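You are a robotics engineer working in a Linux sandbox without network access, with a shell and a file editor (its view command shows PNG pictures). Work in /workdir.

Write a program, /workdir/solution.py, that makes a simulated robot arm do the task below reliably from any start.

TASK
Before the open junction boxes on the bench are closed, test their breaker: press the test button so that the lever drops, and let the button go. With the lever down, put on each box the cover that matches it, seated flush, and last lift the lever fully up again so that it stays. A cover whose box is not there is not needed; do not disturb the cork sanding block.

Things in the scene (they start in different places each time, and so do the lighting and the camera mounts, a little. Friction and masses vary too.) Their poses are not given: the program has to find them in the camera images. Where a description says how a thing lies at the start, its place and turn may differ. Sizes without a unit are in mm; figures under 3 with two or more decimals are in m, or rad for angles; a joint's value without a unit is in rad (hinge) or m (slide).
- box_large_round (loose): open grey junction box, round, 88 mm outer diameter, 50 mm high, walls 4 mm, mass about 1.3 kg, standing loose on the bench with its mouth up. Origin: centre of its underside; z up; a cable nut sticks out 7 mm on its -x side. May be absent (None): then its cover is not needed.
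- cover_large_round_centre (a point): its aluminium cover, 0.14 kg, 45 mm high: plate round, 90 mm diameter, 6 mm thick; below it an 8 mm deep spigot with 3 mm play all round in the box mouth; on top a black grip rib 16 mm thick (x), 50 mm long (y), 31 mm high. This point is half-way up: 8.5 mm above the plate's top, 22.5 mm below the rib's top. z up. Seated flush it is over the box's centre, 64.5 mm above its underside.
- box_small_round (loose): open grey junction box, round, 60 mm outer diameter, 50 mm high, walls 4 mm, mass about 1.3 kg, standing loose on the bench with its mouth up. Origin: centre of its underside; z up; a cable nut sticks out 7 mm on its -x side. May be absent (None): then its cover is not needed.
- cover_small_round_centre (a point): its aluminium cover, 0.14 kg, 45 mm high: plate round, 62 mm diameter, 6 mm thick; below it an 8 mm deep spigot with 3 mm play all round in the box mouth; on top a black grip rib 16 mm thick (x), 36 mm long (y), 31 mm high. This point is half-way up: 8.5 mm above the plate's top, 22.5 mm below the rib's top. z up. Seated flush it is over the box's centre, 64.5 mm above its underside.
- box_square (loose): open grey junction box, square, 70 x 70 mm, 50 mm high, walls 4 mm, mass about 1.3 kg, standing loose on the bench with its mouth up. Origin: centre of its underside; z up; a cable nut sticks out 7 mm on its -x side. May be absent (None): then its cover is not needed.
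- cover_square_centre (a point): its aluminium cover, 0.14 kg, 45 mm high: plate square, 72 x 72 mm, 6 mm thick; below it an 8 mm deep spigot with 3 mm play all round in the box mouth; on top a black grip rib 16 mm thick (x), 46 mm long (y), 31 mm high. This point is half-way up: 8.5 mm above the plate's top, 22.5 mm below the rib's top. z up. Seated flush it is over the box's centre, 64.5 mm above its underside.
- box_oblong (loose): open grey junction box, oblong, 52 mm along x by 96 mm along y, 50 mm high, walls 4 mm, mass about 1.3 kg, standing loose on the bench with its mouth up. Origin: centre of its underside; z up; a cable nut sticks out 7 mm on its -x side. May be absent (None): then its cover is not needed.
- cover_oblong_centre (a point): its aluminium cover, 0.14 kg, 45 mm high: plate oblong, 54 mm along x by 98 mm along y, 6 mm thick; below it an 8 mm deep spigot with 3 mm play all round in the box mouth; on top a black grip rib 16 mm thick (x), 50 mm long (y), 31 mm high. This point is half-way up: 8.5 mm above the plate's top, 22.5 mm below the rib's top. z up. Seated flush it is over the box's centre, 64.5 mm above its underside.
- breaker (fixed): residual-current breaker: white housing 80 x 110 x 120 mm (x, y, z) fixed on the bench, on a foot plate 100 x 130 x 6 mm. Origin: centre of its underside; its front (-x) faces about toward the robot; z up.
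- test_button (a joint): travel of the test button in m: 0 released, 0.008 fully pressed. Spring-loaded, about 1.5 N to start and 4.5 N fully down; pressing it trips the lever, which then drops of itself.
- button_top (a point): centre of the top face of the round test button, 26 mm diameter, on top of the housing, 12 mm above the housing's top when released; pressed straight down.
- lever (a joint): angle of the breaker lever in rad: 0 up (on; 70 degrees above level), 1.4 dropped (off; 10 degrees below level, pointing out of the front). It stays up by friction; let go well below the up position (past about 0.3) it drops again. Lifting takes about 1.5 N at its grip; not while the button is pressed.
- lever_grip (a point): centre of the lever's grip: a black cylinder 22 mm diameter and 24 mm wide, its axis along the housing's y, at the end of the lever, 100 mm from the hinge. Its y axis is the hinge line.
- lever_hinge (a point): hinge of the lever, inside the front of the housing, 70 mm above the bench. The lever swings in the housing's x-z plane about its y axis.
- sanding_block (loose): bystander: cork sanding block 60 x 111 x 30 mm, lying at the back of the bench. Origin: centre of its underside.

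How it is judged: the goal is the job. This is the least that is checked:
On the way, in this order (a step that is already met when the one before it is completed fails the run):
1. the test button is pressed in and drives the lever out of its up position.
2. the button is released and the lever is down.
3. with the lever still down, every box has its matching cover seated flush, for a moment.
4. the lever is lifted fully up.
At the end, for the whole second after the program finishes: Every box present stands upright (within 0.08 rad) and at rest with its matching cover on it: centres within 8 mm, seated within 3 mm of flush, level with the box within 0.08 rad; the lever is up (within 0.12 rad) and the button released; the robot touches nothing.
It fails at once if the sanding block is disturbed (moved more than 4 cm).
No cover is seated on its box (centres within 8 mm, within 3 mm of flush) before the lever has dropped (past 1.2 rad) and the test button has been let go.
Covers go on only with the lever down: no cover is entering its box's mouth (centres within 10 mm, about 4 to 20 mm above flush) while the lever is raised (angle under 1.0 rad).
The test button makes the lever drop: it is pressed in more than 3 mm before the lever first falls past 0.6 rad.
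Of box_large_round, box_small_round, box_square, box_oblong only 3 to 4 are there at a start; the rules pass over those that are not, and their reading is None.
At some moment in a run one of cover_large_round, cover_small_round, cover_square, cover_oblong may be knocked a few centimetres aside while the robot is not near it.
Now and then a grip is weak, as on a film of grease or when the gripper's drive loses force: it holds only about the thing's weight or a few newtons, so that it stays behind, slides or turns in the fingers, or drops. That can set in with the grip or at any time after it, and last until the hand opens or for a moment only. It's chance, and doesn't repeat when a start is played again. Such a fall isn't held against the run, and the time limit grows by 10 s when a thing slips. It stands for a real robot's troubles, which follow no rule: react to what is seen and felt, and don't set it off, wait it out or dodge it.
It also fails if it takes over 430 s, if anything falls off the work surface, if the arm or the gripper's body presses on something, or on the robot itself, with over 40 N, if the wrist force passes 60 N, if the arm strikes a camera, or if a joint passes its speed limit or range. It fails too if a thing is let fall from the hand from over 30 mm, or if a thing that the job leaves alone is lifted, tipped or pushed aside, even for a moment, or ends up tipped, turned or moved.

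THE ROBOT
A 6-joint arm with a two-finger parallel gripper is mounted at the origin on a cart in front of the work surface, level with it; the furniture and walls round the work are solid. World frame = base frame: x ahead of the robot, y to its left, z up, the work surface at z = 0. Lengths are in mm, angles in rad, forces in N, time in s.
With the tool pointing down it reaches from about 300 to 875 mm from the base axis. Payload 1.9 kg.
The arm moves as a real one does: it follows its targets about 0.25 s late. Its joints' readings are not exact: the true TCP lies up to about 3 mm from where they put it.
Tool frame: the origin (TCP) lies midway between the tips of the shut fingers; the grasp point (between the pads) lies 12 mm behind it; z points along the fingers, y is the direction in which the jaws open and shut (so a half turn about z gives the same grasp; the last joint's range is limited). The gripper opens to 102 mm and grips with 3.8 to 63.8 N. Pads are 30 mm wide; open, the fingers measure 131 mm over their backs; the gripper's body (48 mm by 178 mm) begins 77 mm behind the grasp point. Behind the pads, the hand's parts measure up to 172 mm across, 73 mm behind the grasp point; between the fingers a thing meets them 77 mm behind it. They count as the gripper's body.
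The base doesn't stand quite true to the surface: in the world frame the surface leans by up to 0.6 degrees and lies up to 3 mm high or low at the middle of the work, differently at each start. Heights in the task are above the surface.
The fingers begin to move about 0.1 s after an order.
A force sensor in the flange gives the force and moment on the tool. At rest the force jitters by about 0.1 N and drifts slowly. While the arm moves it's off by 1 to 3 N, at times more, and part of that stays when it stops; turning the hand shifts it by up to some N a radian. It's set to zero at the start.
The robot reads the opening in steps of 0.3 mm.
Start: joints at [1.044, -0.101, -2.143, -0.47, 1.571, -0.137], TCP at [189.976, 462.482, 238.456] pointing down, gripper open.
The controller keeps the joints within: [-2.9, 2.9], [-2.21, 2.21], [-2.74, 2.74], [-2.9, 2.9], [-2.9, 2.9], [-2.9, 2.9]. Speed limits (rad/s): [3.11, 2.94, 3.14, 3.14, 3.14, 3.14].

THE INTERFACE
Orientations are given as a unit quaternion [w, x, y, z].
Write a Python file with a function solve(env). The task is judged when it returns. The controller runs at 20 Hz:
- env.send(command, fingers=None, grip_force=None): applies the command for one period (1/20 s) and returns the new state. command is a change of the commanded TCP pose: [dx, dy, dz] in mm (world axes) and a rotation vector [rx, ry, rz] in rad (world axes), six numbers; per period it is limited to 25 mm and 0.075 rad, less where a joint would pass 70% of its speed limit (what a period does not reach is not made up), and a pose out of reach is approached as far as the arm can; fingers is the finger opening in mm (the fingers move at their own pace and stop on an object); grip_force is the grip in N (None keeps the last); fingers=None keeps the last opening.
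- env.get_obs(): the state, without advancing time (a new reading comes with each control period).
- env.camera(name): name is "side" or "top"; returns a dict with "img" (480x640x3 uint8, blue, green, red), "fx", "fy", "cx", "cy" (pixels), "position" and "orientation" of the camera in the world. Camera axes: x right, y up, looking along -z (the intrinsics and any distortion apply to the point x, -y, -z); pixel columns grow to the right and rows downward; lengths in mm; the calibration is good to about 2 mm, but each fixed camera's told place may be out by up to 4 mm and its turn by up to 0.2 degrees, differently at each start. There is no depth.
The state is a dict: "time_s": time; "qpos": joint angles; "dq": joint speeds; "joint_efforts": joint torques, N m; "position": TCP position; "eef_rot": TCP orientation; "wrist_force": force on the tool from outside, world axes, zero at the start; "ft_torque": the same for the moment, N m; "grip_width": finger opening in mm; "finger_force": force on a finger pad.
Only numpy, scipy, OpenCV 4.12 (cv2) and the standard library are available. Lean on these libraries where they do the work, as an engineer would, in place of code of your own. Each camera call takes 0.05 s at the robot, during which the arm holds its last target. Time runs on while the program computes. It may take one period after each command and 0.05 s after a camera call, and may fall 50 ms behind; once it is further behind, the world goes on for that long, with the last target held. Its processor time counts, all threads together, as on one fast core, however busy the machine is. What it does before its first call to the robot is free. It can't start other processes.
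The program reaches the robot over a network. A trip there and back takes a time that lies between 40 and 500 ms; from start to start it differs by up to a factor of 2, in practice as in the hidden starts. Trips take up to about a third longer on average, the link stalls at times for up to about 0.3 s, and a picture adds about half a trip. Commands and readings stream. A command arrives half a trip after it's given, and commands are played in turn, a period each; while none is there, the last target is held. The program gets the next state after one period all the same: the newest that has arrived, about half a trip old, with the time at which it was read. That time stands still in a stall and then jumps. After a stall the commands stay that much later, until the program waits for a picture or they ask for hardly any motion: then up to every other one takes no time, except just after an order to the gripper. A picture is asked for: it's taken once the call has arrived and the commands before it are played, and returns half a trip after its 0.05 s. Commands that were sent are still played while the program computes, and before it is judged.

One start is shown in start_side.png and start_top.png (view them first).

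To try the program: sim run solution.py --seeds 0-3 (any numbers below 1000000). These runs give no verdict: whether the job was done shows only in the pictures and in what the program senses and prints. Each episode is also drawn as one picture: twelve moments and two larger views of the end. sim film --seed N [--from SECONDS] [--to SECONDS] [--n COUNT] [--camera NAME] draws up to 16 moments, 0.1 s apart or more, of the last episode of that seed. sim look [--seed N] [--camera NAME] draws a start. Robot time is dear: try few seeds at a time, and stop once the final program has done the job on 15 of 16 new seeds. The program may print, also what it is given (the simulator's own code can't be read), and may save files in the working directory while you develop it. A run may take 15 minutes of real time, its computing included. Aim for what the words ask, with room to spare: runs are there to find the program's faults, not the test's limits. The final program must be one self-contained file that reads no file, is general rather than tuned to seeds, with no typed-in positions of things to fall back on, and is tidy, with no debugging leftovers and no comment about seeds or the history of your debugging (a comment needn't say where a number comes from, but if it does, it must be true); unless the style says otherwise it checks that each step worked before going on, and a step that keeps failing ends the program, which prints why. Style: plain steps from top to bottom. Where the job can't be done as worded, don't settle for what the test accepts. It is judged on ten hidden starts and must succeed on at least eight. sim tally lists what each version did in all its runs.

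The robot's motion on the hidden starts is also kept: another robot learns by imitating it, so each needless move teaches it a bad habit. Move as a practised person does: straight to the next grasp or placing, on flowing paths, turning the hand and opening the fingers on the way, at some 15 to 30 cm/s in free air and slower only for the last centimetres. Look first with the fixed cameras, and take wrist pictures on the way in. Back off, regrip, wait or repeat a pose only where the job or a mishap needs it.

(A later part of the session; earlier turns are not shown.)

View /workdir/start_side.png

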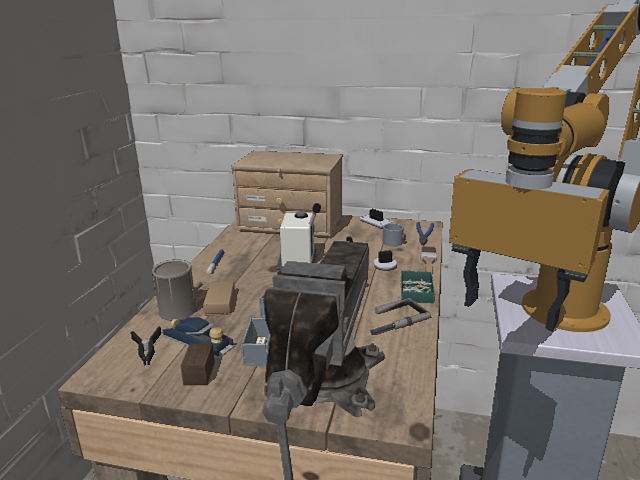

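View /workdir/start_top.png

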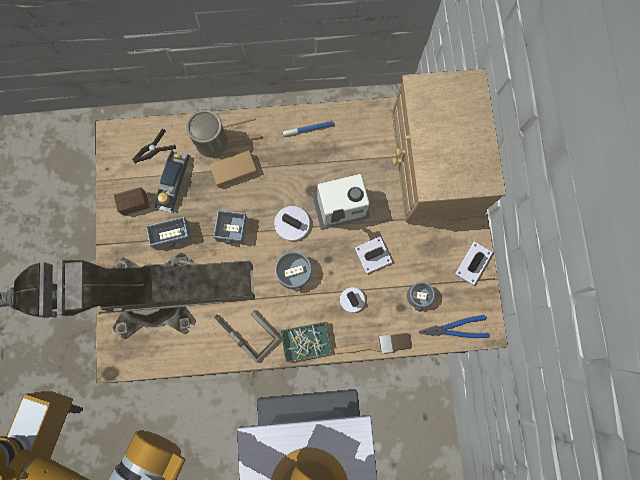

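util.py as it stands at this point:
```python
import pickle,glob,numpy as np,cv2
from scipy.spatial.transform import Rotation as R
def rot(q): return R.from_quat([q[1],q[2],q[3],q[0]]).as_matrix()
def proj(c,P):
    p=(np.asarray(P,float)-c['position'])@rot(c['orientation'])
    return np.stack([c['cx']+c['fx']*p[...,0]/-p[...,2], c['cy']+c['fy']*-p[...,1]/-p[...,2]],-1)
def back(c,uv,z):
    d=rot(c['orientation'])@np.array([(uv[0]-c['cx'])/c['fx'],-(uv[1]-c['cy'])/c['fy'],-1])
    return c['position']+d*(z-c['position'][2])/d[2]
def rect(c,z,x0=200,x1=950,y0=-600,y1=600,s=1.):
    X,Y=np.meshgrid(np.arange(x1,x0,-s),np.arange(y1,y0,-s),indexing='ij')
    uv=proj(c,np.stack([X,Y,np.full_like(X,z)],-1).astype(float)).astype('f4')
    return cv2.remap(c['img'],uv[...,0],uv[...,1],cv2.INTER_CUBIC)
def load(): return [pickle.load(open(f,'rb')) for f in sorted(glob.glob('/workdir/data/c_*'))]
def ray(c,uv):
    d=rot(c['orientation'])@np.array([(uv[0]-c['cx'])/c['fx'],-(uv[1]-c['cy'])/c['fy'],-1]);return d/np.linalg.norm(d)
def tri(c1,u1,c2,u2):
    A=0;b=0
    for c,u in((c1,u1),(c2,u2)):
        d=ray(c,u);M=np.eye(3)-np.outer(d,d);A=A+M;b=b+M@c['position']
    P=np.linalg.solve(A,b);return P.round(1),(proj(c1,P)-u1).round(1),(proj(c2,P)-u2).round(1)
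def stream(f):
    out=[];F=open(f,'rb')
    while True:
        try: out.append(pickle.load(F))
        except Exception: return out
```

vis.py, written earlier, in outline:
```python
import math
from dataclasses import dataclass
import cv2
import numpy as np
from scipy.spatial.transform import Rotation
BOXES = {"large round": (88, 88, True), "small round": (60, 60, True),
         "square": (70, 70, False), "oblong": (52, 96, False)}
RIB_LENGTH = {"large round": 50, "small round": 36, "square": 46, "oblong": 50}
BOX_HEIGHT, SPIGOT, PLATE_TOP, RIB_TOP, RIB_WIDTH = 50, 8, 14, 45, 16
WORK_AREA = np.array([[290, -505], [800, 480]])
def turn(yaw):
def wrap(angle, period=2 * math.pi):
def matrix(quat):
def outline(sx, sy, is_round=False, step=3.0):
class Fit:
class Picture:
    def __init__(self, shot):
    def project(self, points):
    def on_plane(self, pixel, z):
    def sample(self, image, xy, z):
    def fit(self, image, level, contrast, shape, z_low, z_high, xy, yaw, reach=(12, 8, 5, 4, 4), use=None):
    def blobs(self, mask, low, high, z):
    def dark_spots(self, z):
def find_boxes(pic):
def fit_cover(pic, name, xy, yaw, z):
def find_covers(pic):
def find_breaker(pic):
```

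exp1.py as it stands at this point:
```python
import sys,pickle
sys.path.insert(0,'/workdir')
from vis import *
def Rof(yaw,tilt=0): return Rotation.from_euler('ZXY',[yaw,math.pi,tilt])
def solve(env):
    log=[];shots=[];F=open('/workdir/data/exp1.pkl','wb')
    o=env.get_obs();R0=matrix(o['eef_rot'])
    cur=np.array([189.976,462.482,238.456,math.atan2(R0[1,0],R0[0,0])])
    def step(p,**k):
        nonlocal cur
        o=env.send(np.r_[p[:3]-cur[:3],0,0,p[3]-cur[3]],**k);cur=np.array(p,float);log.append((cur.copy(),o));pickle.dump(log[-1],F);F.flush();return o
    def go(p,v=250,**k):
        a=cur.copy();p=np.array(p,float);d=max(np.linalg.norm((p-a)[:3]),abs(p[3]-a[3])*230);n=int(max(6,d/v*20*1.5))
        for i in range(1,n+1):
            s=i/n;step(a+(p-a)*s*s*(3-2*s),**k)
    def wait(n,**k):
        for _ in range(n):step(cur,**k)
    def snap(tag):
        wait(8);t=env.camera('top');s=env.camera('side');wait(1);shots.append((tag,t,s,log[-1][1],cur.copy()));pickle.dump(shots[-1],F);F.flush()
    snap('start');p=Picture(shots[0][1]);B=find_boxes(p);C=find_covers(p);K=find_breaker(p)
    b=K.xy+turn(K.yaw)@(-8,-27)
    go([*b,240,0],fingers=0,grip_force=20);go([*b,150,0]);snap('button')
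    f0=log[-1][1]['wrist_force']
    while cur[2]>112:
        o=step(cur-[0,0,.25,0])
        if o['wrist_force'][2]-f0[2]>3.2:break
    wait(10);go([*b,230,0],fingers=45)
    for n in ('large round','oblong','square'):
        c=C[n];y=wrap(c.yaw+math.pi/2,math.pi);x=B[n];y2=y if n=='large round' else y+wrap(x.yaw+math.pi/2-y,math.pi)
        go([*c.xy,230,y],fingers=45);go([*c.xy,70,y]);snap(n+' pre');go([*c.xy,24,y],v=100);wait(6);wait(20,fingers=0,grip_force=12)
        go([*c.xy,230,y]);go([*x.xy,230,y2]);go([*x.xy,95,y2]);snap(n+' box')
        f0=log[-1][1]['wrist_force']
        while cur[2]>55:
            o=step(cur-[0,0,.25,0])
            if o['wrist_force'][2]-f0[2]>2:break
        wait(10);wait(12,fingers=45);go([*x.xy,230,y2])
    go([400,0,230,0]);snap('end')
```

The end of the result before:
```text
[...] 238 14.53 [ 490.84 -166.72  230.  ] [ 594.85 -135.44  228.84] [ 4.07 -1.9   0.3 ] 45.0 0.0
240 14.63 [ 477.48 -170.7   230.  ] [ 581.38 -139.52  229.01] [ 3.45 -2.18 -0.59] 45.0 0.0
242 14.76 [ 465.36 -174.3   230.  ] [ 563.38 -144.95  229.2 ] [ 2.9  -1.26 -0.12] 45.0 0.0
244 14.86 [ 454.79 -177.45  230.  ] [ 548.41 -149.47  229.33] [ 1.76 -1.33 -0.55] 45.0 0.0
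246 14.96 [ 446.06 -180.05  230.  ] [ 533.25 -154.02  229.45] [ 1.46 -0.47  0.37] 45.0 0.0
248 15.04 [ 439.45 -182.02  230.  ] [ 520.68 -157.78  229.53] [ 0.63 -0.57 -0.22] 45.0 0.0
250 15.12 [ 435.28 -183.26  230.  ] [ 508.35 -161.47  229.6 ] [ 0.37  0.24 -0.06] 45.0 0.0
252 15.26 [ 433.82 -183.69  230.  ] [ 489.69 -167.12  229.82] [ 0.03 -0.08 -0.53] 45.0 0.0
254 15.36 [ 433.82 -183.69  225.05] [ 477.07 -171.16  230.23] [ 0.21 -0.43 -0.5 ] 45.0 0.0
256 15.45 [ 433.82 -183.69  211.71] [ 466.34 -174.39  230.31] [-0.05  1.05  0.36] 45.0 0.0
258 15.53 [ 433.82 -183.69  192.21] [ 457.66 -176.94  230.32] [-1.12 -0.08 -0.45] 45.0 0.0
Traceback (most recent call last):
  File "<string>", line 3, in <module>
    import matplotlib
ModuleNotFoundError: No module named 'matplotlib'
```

```bash
cd /workdir; python3 -c "
from util import *
np.set_printoptions(precision=2,suppress=True,linewidth=200)
S=stream('data/exp1.pkl');L=[s for s in S if len(s)==2];P=[s for s in S if len(s)==5]
for i,(c,o) in enumerate(L):
    if 265<i<620 and i%3==0 and (o['position'][2]<72): print(i,'%.2f'%o['time_s'],c[:3],o['position'],o['wrist_force'],o['ft_torque'],o['grip_width'].__round__(1),round(o['finger_force'],1))
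ims=[];ims2=[]
for tag,t,s,o,c in P[1:]:
    u=proj(t,o['position']+[0,0,100]).astype(int);im=cv2.copyMakeBorder(t['img'],80,80,80,80,0)[u[1]+10:u[1]+150,u[0]+10:u[0]+150];im=cv2.resize(im,None,fx=3.4,fy=3.4,interpolation=2);cv2.putText(im,tag,(5,20),0,.7,(0,0,255));ims.append(im)
    u=proj(s,o['position']+[0,0,60]).astype(int);im=cv2.copyMakeBorder(s['img'],80,80,80,80,0)[u[1]+10:u[1]+150,u[0]+10:u[0]+150];ims2.append(cv2.resize(im,None,fx=3.4,fy=3.4,interpolation=2))
for n,x in(('a',ims),('b',ims2)):cv2.imwrite('pics/%s.png'%n,np.vstack([np.hstack(x[:4]),np.hstack(x[4:8])]))
cv2.imwrite('pics/c.png',np.vstack([np.hstack([P[i][1]['img'] for i in r]) for r in ((1,2,3),(4,5,8))]))
"
```

View /workdir/pics/a.png

View /workdir/pics/b.png

View /workdir/pics/c.png

```text
282 18.08 [ 433.82 -183.69   67.07] [ 433.84 -183.67   70.01] [-1.91 -0.26 -0.48] [-0.01  0.07  0.  ] 45.0 0.0
285 18.22 [ 433.82 -183.69   54.82] [ 433.82 -183.7    70.  ] [-1.88 -0.24 -0.16] [-0.01  0.07  0.01] 45.0 0.0
288 18.38 [ 433.82 -183.69   39.18] [ 433.81 -183.69   70.  ] [-2.26  0.04 -0.15] [-0.01  0.07  0.01] 45.0 0.0
291 18.52 [ 433.82 -183.69   26.93] [ 433.85 -183.71   69.98] [-2.01 -0.24 -0.09] [-0.    0.07  0.01] 45.0 0.0
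294 18.63 [ 433.82 -183.69   24.  ] [ 434.28 -183.97   69.01] [-1.98  0.13 -0.41] [0.   0.07 0.  ] 45.0 0.0
297 18.82 [ 433.82 -183.69   24.  ] [ 433.97 -183.78   58.66] [-2.    0.77  0.16] [0.01 0.08 0.01] 45.0 0.0
300 18.98 [ 433.82 -183.69   24.  ] [ 433.88 -183.73   45.66] [-1.8  -0.05 -0.22] [-0.    0.07 -0.  ] 45.0 0.0
303 19.11 [ 433.82 -183.69   24.  ] [ 432.97 -183.18   34.17] [-1.85  0.15  0.16] [ 0.02  0.05 -0.01] 45.0 0.0
306 19.29 [ 433.82 -183.69   24.  ] [ 432.49 -182.89   25.32] [-2.24  0.07 -0.56] [0.01 0.07 0.01] 45.0 0.0
309 19.36 [ 433.82 -183.69   24.  ] [ 433.14 -183.28   25.04] [-2.63 -0.13 -0.95] [-0.01  0.07  0.01] 45.0 0.0
312 19.59 [ 433.82 -183.69   24.  ] [ 434.01 -183.84   24.83] [-4.48  2.75  3.32] [0.34 0.84 0.  ] 21.8 2.2
315 19.71 [ 433.82 -183.69   24.  ] [ 434.16 -183.96   24.72] [-2.9   1.07  4.32] [ 0.17  0.43 -0.01] 15.9 12.0
318 19.88 [ 433.82 -183.69   24.  ] [ 434.3  -184.04   24.7 ] [-3.16  1.34  6.36] [ 0.23  0.55 -0.  ] 15.9 12.0
321 20.04 [ 433.82 -183.69   28.05] [ 434.32 -184.05   24.69] [-3.27  1.28  6.59] [ 0.24  0.56 -0.01] 15.9 12.0
324 20.18 [ 433.82 -183.69   47.1 ] [ 434.32 -184.05   24.7 ] [-2.8   1.3   6.66] [ 0.25  0.58 -0.01] 15.9 12.0
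327 20.28 [ 433.82 -183.69   77.41] [ 434.32 -184.05   24.69] [-3.53  1.09  6.52] [ 0.24  0.58 -0.02] 15.9 12.0
330 20.41 [ 433.82 -183.69  114.15] [ 434.32 -184.05   24.7 ] [-3.53  1.69  6.54] [ 0.25  0.59 -0.01] 15.9 12.0
333 20.62 [ 433.82 -183.69  152.51] [ 433.83 -183.75   25.93] [-1.39  0.41 -1.77] [ 0.01  0.05 -0.  ] 15.9 12.0
336 20.73 [ 433.82 -183.69  187.65] [ 433.22 -183.38   31.28] [-2.35  0.69 -2.27] [0.01 0.08 0.  ] 15.9 12.0
339 20.93 [ 433.82 -183.69  214.74] [ 433.12 -183.32   56.43] [-2.61  0.1  -3.02] [0.02 0.07 0.01] 15.9 12.0
```

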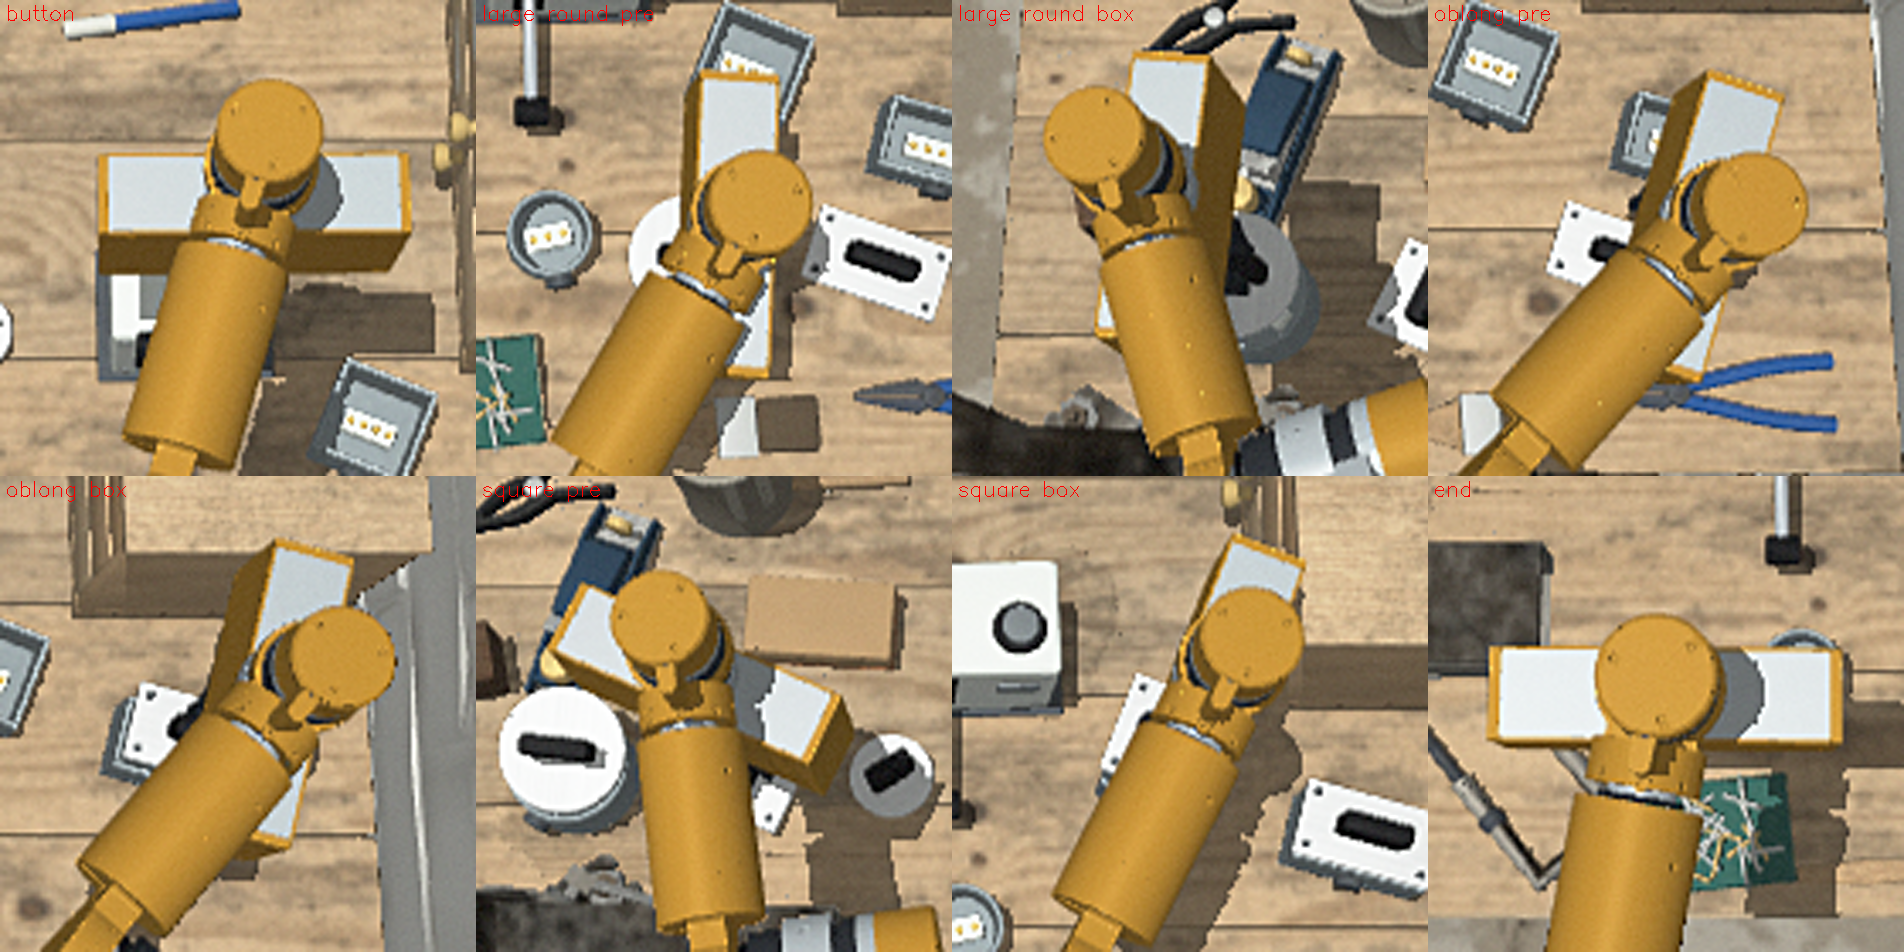

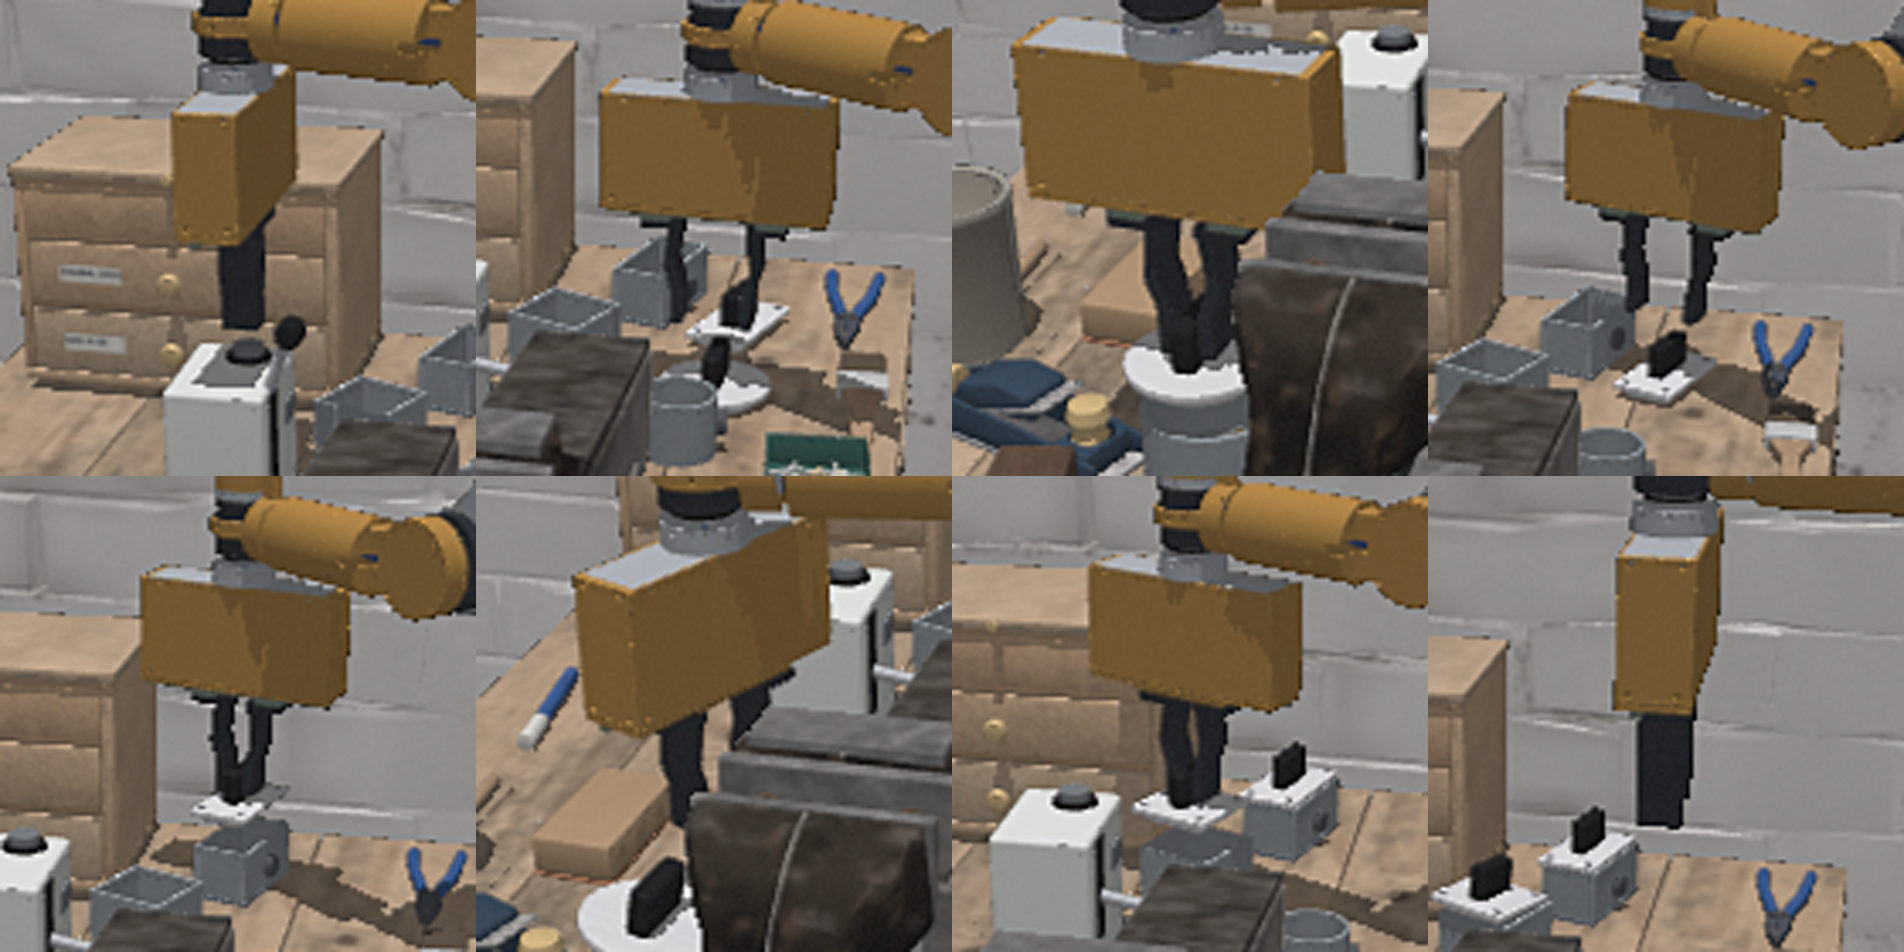

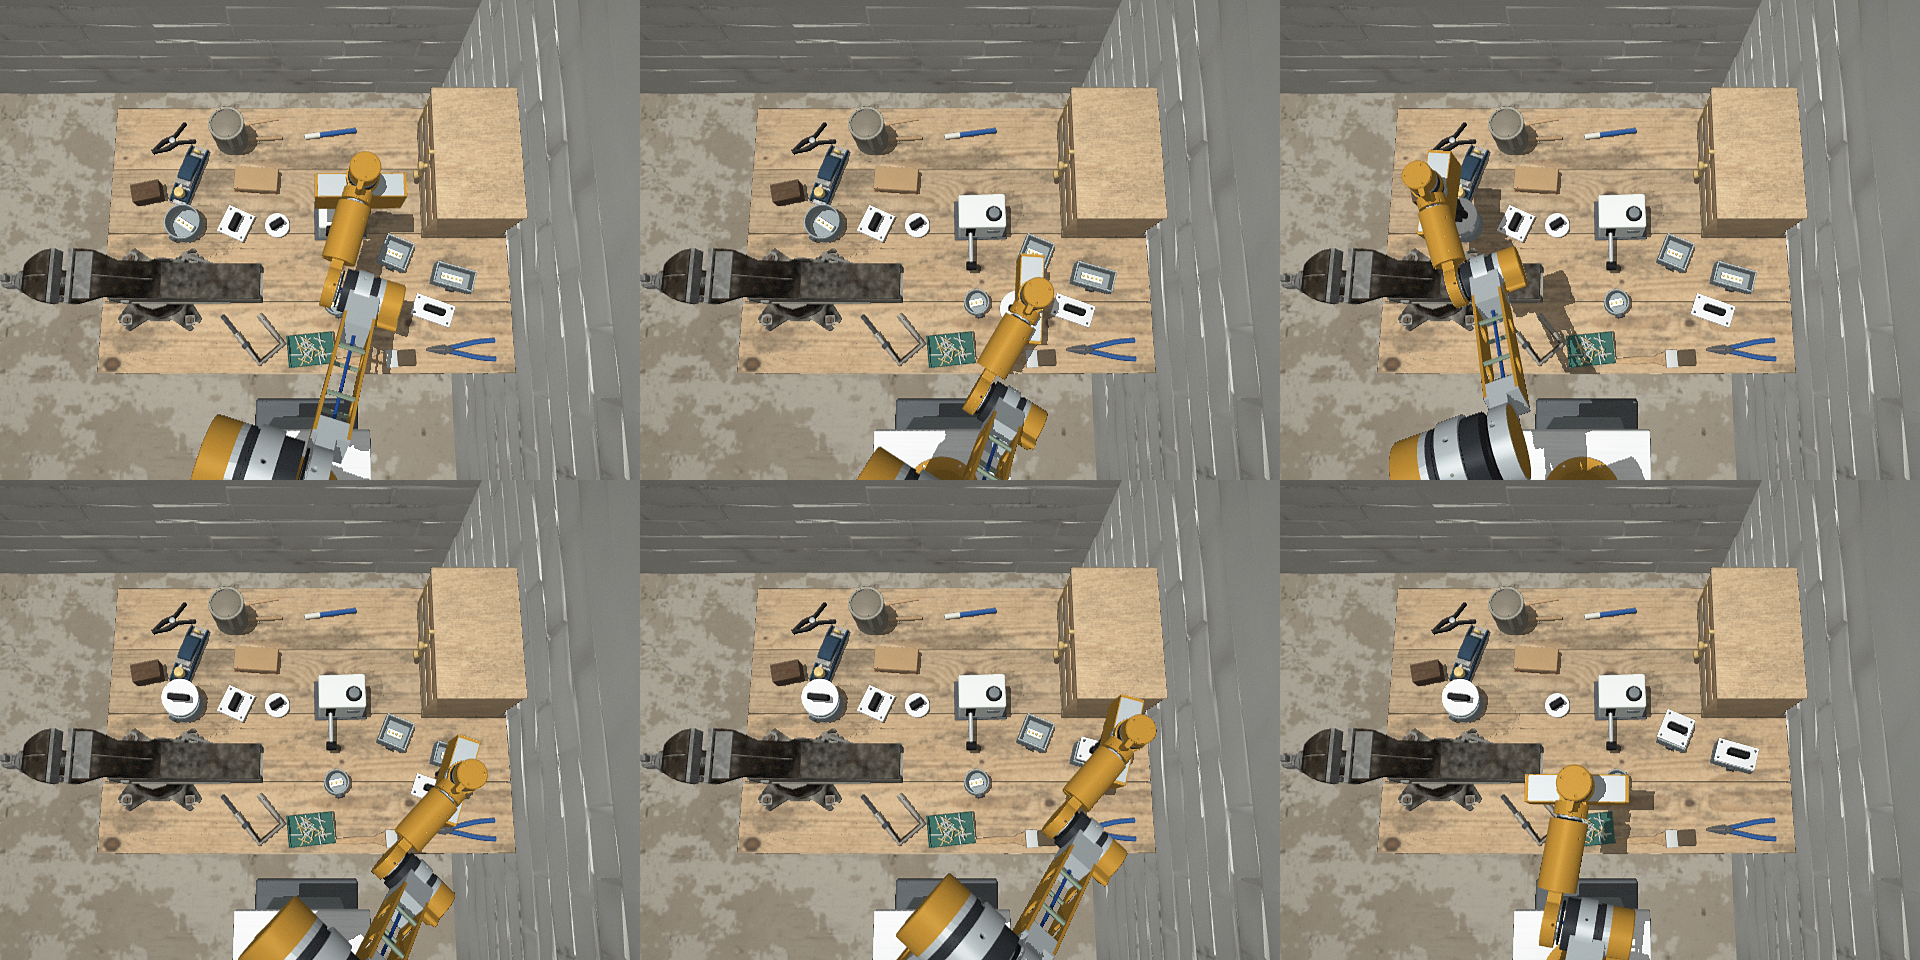

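```bash
cd /workdir; cat > geo.py <<'E'
from util import *
from scipy.optimize import least_squares
np.set_printoptions(precision=2,suppress=True,linewidth=200)
S=stream('data/exp1.pkl');L=[s for s in S if len(s)==2];P=[s for s in S if len(s)==5]
q=np.array([o['qpos'] for c,o in L]);p=np.array([o['position'] for c,o in L])
r=p[:,0]*np.cos(q[:,0])+p[:,1]*np.sin(q[:,0]);lat=-p[:,0]*np.sin(q[:,0])+p[:,1]*np.cos(q[:,0]);print('lat',lat.mean(),lat.std(),q.min(0),q.max(0))
for sg in (1,-1):
    a=q[:,1];b=a+sg*q[:,2];A=np.c_[np.sin(a),np.cos(a),np.sin(b),np.cos(b),np.ones(len(a))]
    for y in (r,p[:,2]): x=np.linalg.lstsq(A,y,rcond=None)[0];print(sg,x,(A@x-y).std())
for c,o in L:
    pass
# seat traces
for i,(c,o) in enumerate(L):
    if 55<o['position'][2]<80 and o['grip_width']<20 and abs(o['dq']).max()<.05 and i%2==0: print(i,c[2],o['position'],o['wrist_force'],o['ft_torque'])
import vis
Ls=pickle.load(open('looks.pkl','rb'));ims=[]
for i in (7,5,32,47,3,2,22,54):
    pic=vis.Picture(Ls[i]);k=vis.find_breaker(pic);im=rect(Ls[i],45,k.xy[0]-220,k.xy[0]+20,k.xy[1]-100,k.xy[1]+140,.5)
    g=np.array([k.xy+vis.turn(k.yaw)@(x,y) for x,y in((-132,15),(-132,39),(-110,39),(-110,15))])
    cv2.polylines(im,[np.c_[(k.xy[1]+140-g[:,1])*2,(k.xy[0]+20-g[:,0])*2].astype(int)],1,(0,0,255));ims.append(im[:480,:480])
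cv2.imwrite('pics/a.png',np.vstack([np.hstack(ims[:4]),np.hstack(ims[4:])]))
s=P[-1][2];o=P[-1][3];cv2.imwrite('pics/b.png',np.hstack([cv2.resize(x,None,fx=1.5,fy=1.5) for x in (P[-1][2]['img'],P[6][2]['img'])]))
E
python3 geo.py
```

View /workdir/pics/a.png

View /workdir/pics/b.png

```text
lat 68.28998801651369 0.03374193981938765 [-0.76 -0.43 -2.41 -1.28  1.57 -2.05] [ 1.04  0.74 -1.49 -0.39  1.57  1.47]
1 [-134.48   87.38  -32.95  266.2   531.69] 5.88889604091727
1 [-415.76  707.71   46.4   254.22 -318.06] 6.769484922105628
-1 [356.    -0.76 360.06  -1.11 210.58] 0.5341932764018008
-1 [ -0.07 355.41   0.82 358.15  46.47] 0.4710595565206289
508 75.5 [646.53 295.87  79.82] [-1.67 -0.   -0.79] [0.02 0.06 0.  ]
510 75.0 [646.52 295.87  79.18] [-1.73  0.12 -0.63] [ 0.02  0.06 -0.  ]
512 74.5 [646.52 295.87  78.72] [-1.99  0.15 -0.44] [0.01 0.07 0.  ]
514 74.0 [646.52 295.87  78.22] [-1.6   0.16 -0.63] [0.01 0.06 0.01]
516 73.75 [646.7  295.93  78.04] [-2.07 -0.13  0.94] [-0.02  0.1   0.01]
518 73.75 [646.95 296.02  77.98] [-2.44 -0.25  3.36] [-0.03  0.12 -0.  ]
520 73.75 [647.27 296.14  77.89] [-3.14 -0.32  7.17] [-0.08  0.19 -0.01]
522 73.75 [647.51 296.21  77.84] [-3.38 -0.46  8.19] [-0.06  0.2  -0.  ]
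524 73.75 [647.83 296.33  77.71] [-3.92 -0.59 10.74] [-0.08  0.26 -0.  ]
526 73.75 [647.94 296.37  77.61] [-4.21 -0.39 10.96] [-0.07  0.27  0.  ]
528 73.75 [648.12 296.43  77.36] [-4.51 -0.63 12.45] [-0.07  0.33  0.01]
530 73.75 [648.27 296.49  77.13] [-4.82 -1.07 13.32] [-0.06  0.39  0.  ]
532 73.75 [648.29 296.5   77.11] [-4.9  -0.74 14.1 ] [-0.05  0.43  0.01]
534 73.75 [648.47 296.56  77.02] [-4.95 -0.72 14.58] [-0.04  0.44 -0.  ]
834 76.25 [ 508.2  -364.79   79.67] [-0.91 -0.1  -0.84] [0.01 0.03 0.01]
836 75.75 [ 508.21 -364.79   79.18] [-0.55  0.28 -0.95] [0.   0.02 0.  ]
838 75.25 [ 508.22 -364.79   78.81] [-0.5  -0.02 -1.05] [-0.    0.03  0.  ]
840 74.75 [ 508.22 -364.79   78.32] [-0.46  0.1  -0.92] [ 0.    0.03 -0.  ]
842 74.25 [ 508.22 -364.79   77.81] [-0.44  0.08 -0.91] [0.01 0.02 0.01]
844 73.75 [ 508.21 -364.78   77.18] [-0.51  0.   -0.99] [ 0.01  0.03 -0.01]
846 73.25 [ 508.22 -364.78   76.72] [-0.37 -0.09 -1.15] [0.01 0.02 0.01]
848 72.75 [ 508.21 -364.79   76.27] [-0.18  0.26 -1.26] [0.01 0.03 0.  ]
850 72.25 [ 508.21 -364.79   75.77] [-0.76  0.7  -1.37] [0.02 0.03 0.  ]
852 71.75 [ 508.21 -364.79   75.19] [-0.69  0.79 -1.04] [0.01 0.03 0.  ]
854 71.25 [ 508.21 -364.79   74.85] [-0.84  0.22 -1.02] [ 0.    0.03 -0.  ]
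856 70.75 [ 508.21 -364.79   74.3 ] [-0.9   0.29 -1.34] [ 0.01  0.03 -0.  ]
858 70.25 [ 508.21 -364.79   73.89] [-0.87 -0.2  -1.2 ] [0.01 0.03 0.  ]
860 69.75 [ 508.21 -364.79   73.47] [-0.6   0.26 -0.88] [0.01 0.03 0.  ]
862 69.25 [ 508.21 -364.79   72.86] [-0.99  0.05 -1.34] [0.   0.04 0.01]
864 68.75 [ 508.21 -364.79   72.3 ] [-0.75  0.3  -1.  ] [ 0.01  0.04 -0.01]
866 68.25 [ 508.22 -364.8    71.87] [-0.36  0.3  -1.31] [0.01 0.03 0.  ]
868 67.75 [ 508.21 -364.79   71.34] [-0.48  0.52 -1.32] [0.02 0.03 0.01]
870 67.25 [ 508.21 -364.78   71.01] [-0.77  0.56 -1.12] [0.02 0.03 0.01]
872 66.75 [ 508.21 -364.79   70.84] [-0.27  0.77 -1.06] [0.02 0.03 0.  ]
874 66.25 [ 508.2  -364.79   70.18] [-0.53  0.4  -1.38] [0.01 0.03 0.01]
876 65.75 [ 508.21 -364.79   69.43] [-0.49 -0.06 -1.27] [0.01 0.02 0.01]
878 65.25 [ 508.21 -364.79   68.97] [-0.77 -0.08 -1.36] [0.   0.03 0.01]
880 64.75 [ 508.21 -364.79   68.39] [-0.52  0.15 -1.3 ] [-0.    0.04  0.  ]
882 64.25 [ 508.21 -364.79   67.93] [-0.83 -0.11 -1.65] [-0.    0.04  0.01]
884 63.75 [ 508.21 -364.79   67.64] [-0.55  0.02 -1.84] [-0.01  0.02 -0.  ]
886 63.25 [ 508.23 -364.8    66.91] [-0.94  0.41 -0.12] [0.1 0.1 0. ]
888 63.0 [ 508.35 -364.92   66.9 ] [-1.6   0.47  2.25] [0.14 0.27 0.  ]
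890 63.0 [ 508.48 -365.04   66.87] [-3.81  2.39  6.57] [ 0.61  0.8  -0.03]
892 63.0 [ 508.85 -365.36   66.85] [-4.74  4.11 11.65] [ 0.95  1.13 -0.01]
894 63.0 [ 509.08 -365.56   66.83] [-5.32  4.25 14.29] [ 1.07  1.25 -0.  ]
896 63.0 [ 509.37 -365.83   66.8 ] [-5.38  4.25 16.89] [1.07 1.31 0.01]
898 63.0 [ 509.51 -365.96   66.79] [-6.71  5.16 19.11] [1.21 1.46 0.01]
900 63.0 [ 509.8  -366.18   66.77] [-6.92  4.91 20.87] [ 1.11  1.49 -0.01]
902 63.0 [ 510.06 -366.39   66.75] [-7.17  5.34 21.94] [ 1.15  1.5  -0.  ]
904 63.0 [ 510.15 -366.45   66.74] [-7.09  5.17 22.47] [ 1.18  1.55 -0.02]
906 63.0 [ 510.18 -366.49   66.75] [-7.04  5.42 22.5 ] [ 1.19  1.56 -0.02]
1234 76.25 [ 568.49 -227.09   79.6 ] [-1.73 -9.82 -1.24] [-0.37  0.08 -0.09]
1236 75.75 [ 568.48 -227.08   79.13] [-1.98 -9.96 -1.32] [-0.38  0.07 -0.08]
1238 75.25 [ 568.48 -227.09   78.64] [ -1.89 -10.2   -1.62] [-0.37  0.07 -0.08]
1240 74.75 [ 568.48 -227.08   78.1 ] [ -1.83 -10.3   -1.3 ] [-0.37  0.07 -0.09]
1242 74.25 [ 568.48 -227.08   77.6 ] [-1.87 -9.77 -1.35] [-0.35  0.08 -0.09]
1244 73.75 [ 568.48 -227.09   77.47] [-2.12 -9.8  -1.33] [-0.35  0.09 -0.09]
1246 73.25 [ 568.49 -227.06   76.68] [ -1.94 -10.22  -1.4 ] [-0.36  0.08 -0.09]
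1248 72.75 [ 568.49 -227.06   76.22] [ -2.05 -10.    -1.73] [-0.36  0.08 -0.09]
1250 72.25 [ 568.49 -227.07   75.64] [ -2.17 -10.1   -1.35] [-0.36  0.08 -0.1 ]
1252 71.75 [ 568.49 -227.06   75.14] [ -2.08 -10.51  -1.62] [-0.37  0.09 -0.09]
1254 71.25 [ 568.49 -227.06   74.76] [ -2.37 -10.52  -1.63] [-0.38  0.09 -0.1 ]
1256 70.75 [ 568.49 -227.07   74.1 ] [ -2.38 -10.7   -1.57] [-0.36  0.09 -0.1 ]
1258 70.25 [ 568.49 -227.06   73.72] [ -2.09 -10.29  -1.55] [-0.37  0.09 -0.09]
1260 69.75 [ 568.49 -227.06   73.13] [-2.37 -9.92 -1.53] [-0.37  0.08 -0.09]
1262 69.25 [ 568.49 -227.06   72.59] [ -2.16 -10.03  -1.5 ] [-0.36  0.09 -0.09]
1264 68.75 [ 568.51 -227.09   72.12] [ -2.76 -10.58  -1.44] [-0.46  0.13 -0.09]
1266 68.25 [ 568.51 -227.1    71.72] [ -2.46 -10.89  -1.21] [-0.51  0.15 -0.1 ]
1268 67.75 [ 568.51 -227.1    71.43] [ -2.31 -10.74  -1.01] [-0.53  0.16 -0.09]
1270 67.25 [ 568.5  -227.1    70.92] [ -2.9  -11.14  -1.26] [-0.55  0.17 -0.11]
1272 66.75 [ 568.5  -227.09   70.2 ] [ -2.94 -11.33  -1.2 ] [-0.56  0.17 -0.11]
1274 66.25 [ 568.49 -227.09   70.07] [ -2.82 -11.51  -1.16] [-0.55  0.17 -0.11]
1276 65.75 [ 568.58 -227.16   69.44] [ -3.7  -10.14   2.22] [-0.32  0.35 -0.08]
1278 65.75 [ 568.9  -227.34   69.36] [-3.97 -9.91  5.52] [-0.14  0.46 -0.07]
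1280 65.75 [ 569.2  -227.51   69.28] [ -4.97 -10.07   8.97] [-0.12  0.64 -0.07]
1282 65.75 [ 569.39 -227.62   69.25] [ -5.1  -10.    10.28] [-0.11  0.69 -0.07]
1284 65.75 [ 569.59 -227.73   69.22] [-5.65 -9.83 11.45] [-0.12  0.76 -0.07]
1286 65.75 [ 569.76 -227.83   69.18] [-6.39 -9.69 13.53] [-0.09  0.9  -0.07]
1288 65.75 [ 570.03 -228.03   69.06] [-10.52  -7.43  19.59] [ 0.31  1.8  -0.09]
1290 65.75 [ 570.22 -228.11   69.03] [-9.38 -7.05 19.55] [ 0.33  1.54 -0.07]
1292 65.75 [ 570.35 -228.19   68.98] [-9.84 -7.45 20.45] [ 0.33  1.62 -0.07]
1294 65.75 [ 570.41 -228.21   68.97] [-10.05  -6.92  20.43] [ 0.39  1.62 -0.07]
1296 65.75 [ 570.44 -228.23   68.97] [-9.44 -7.12 20.97] [ 0.41  1.62 -0.07]
```

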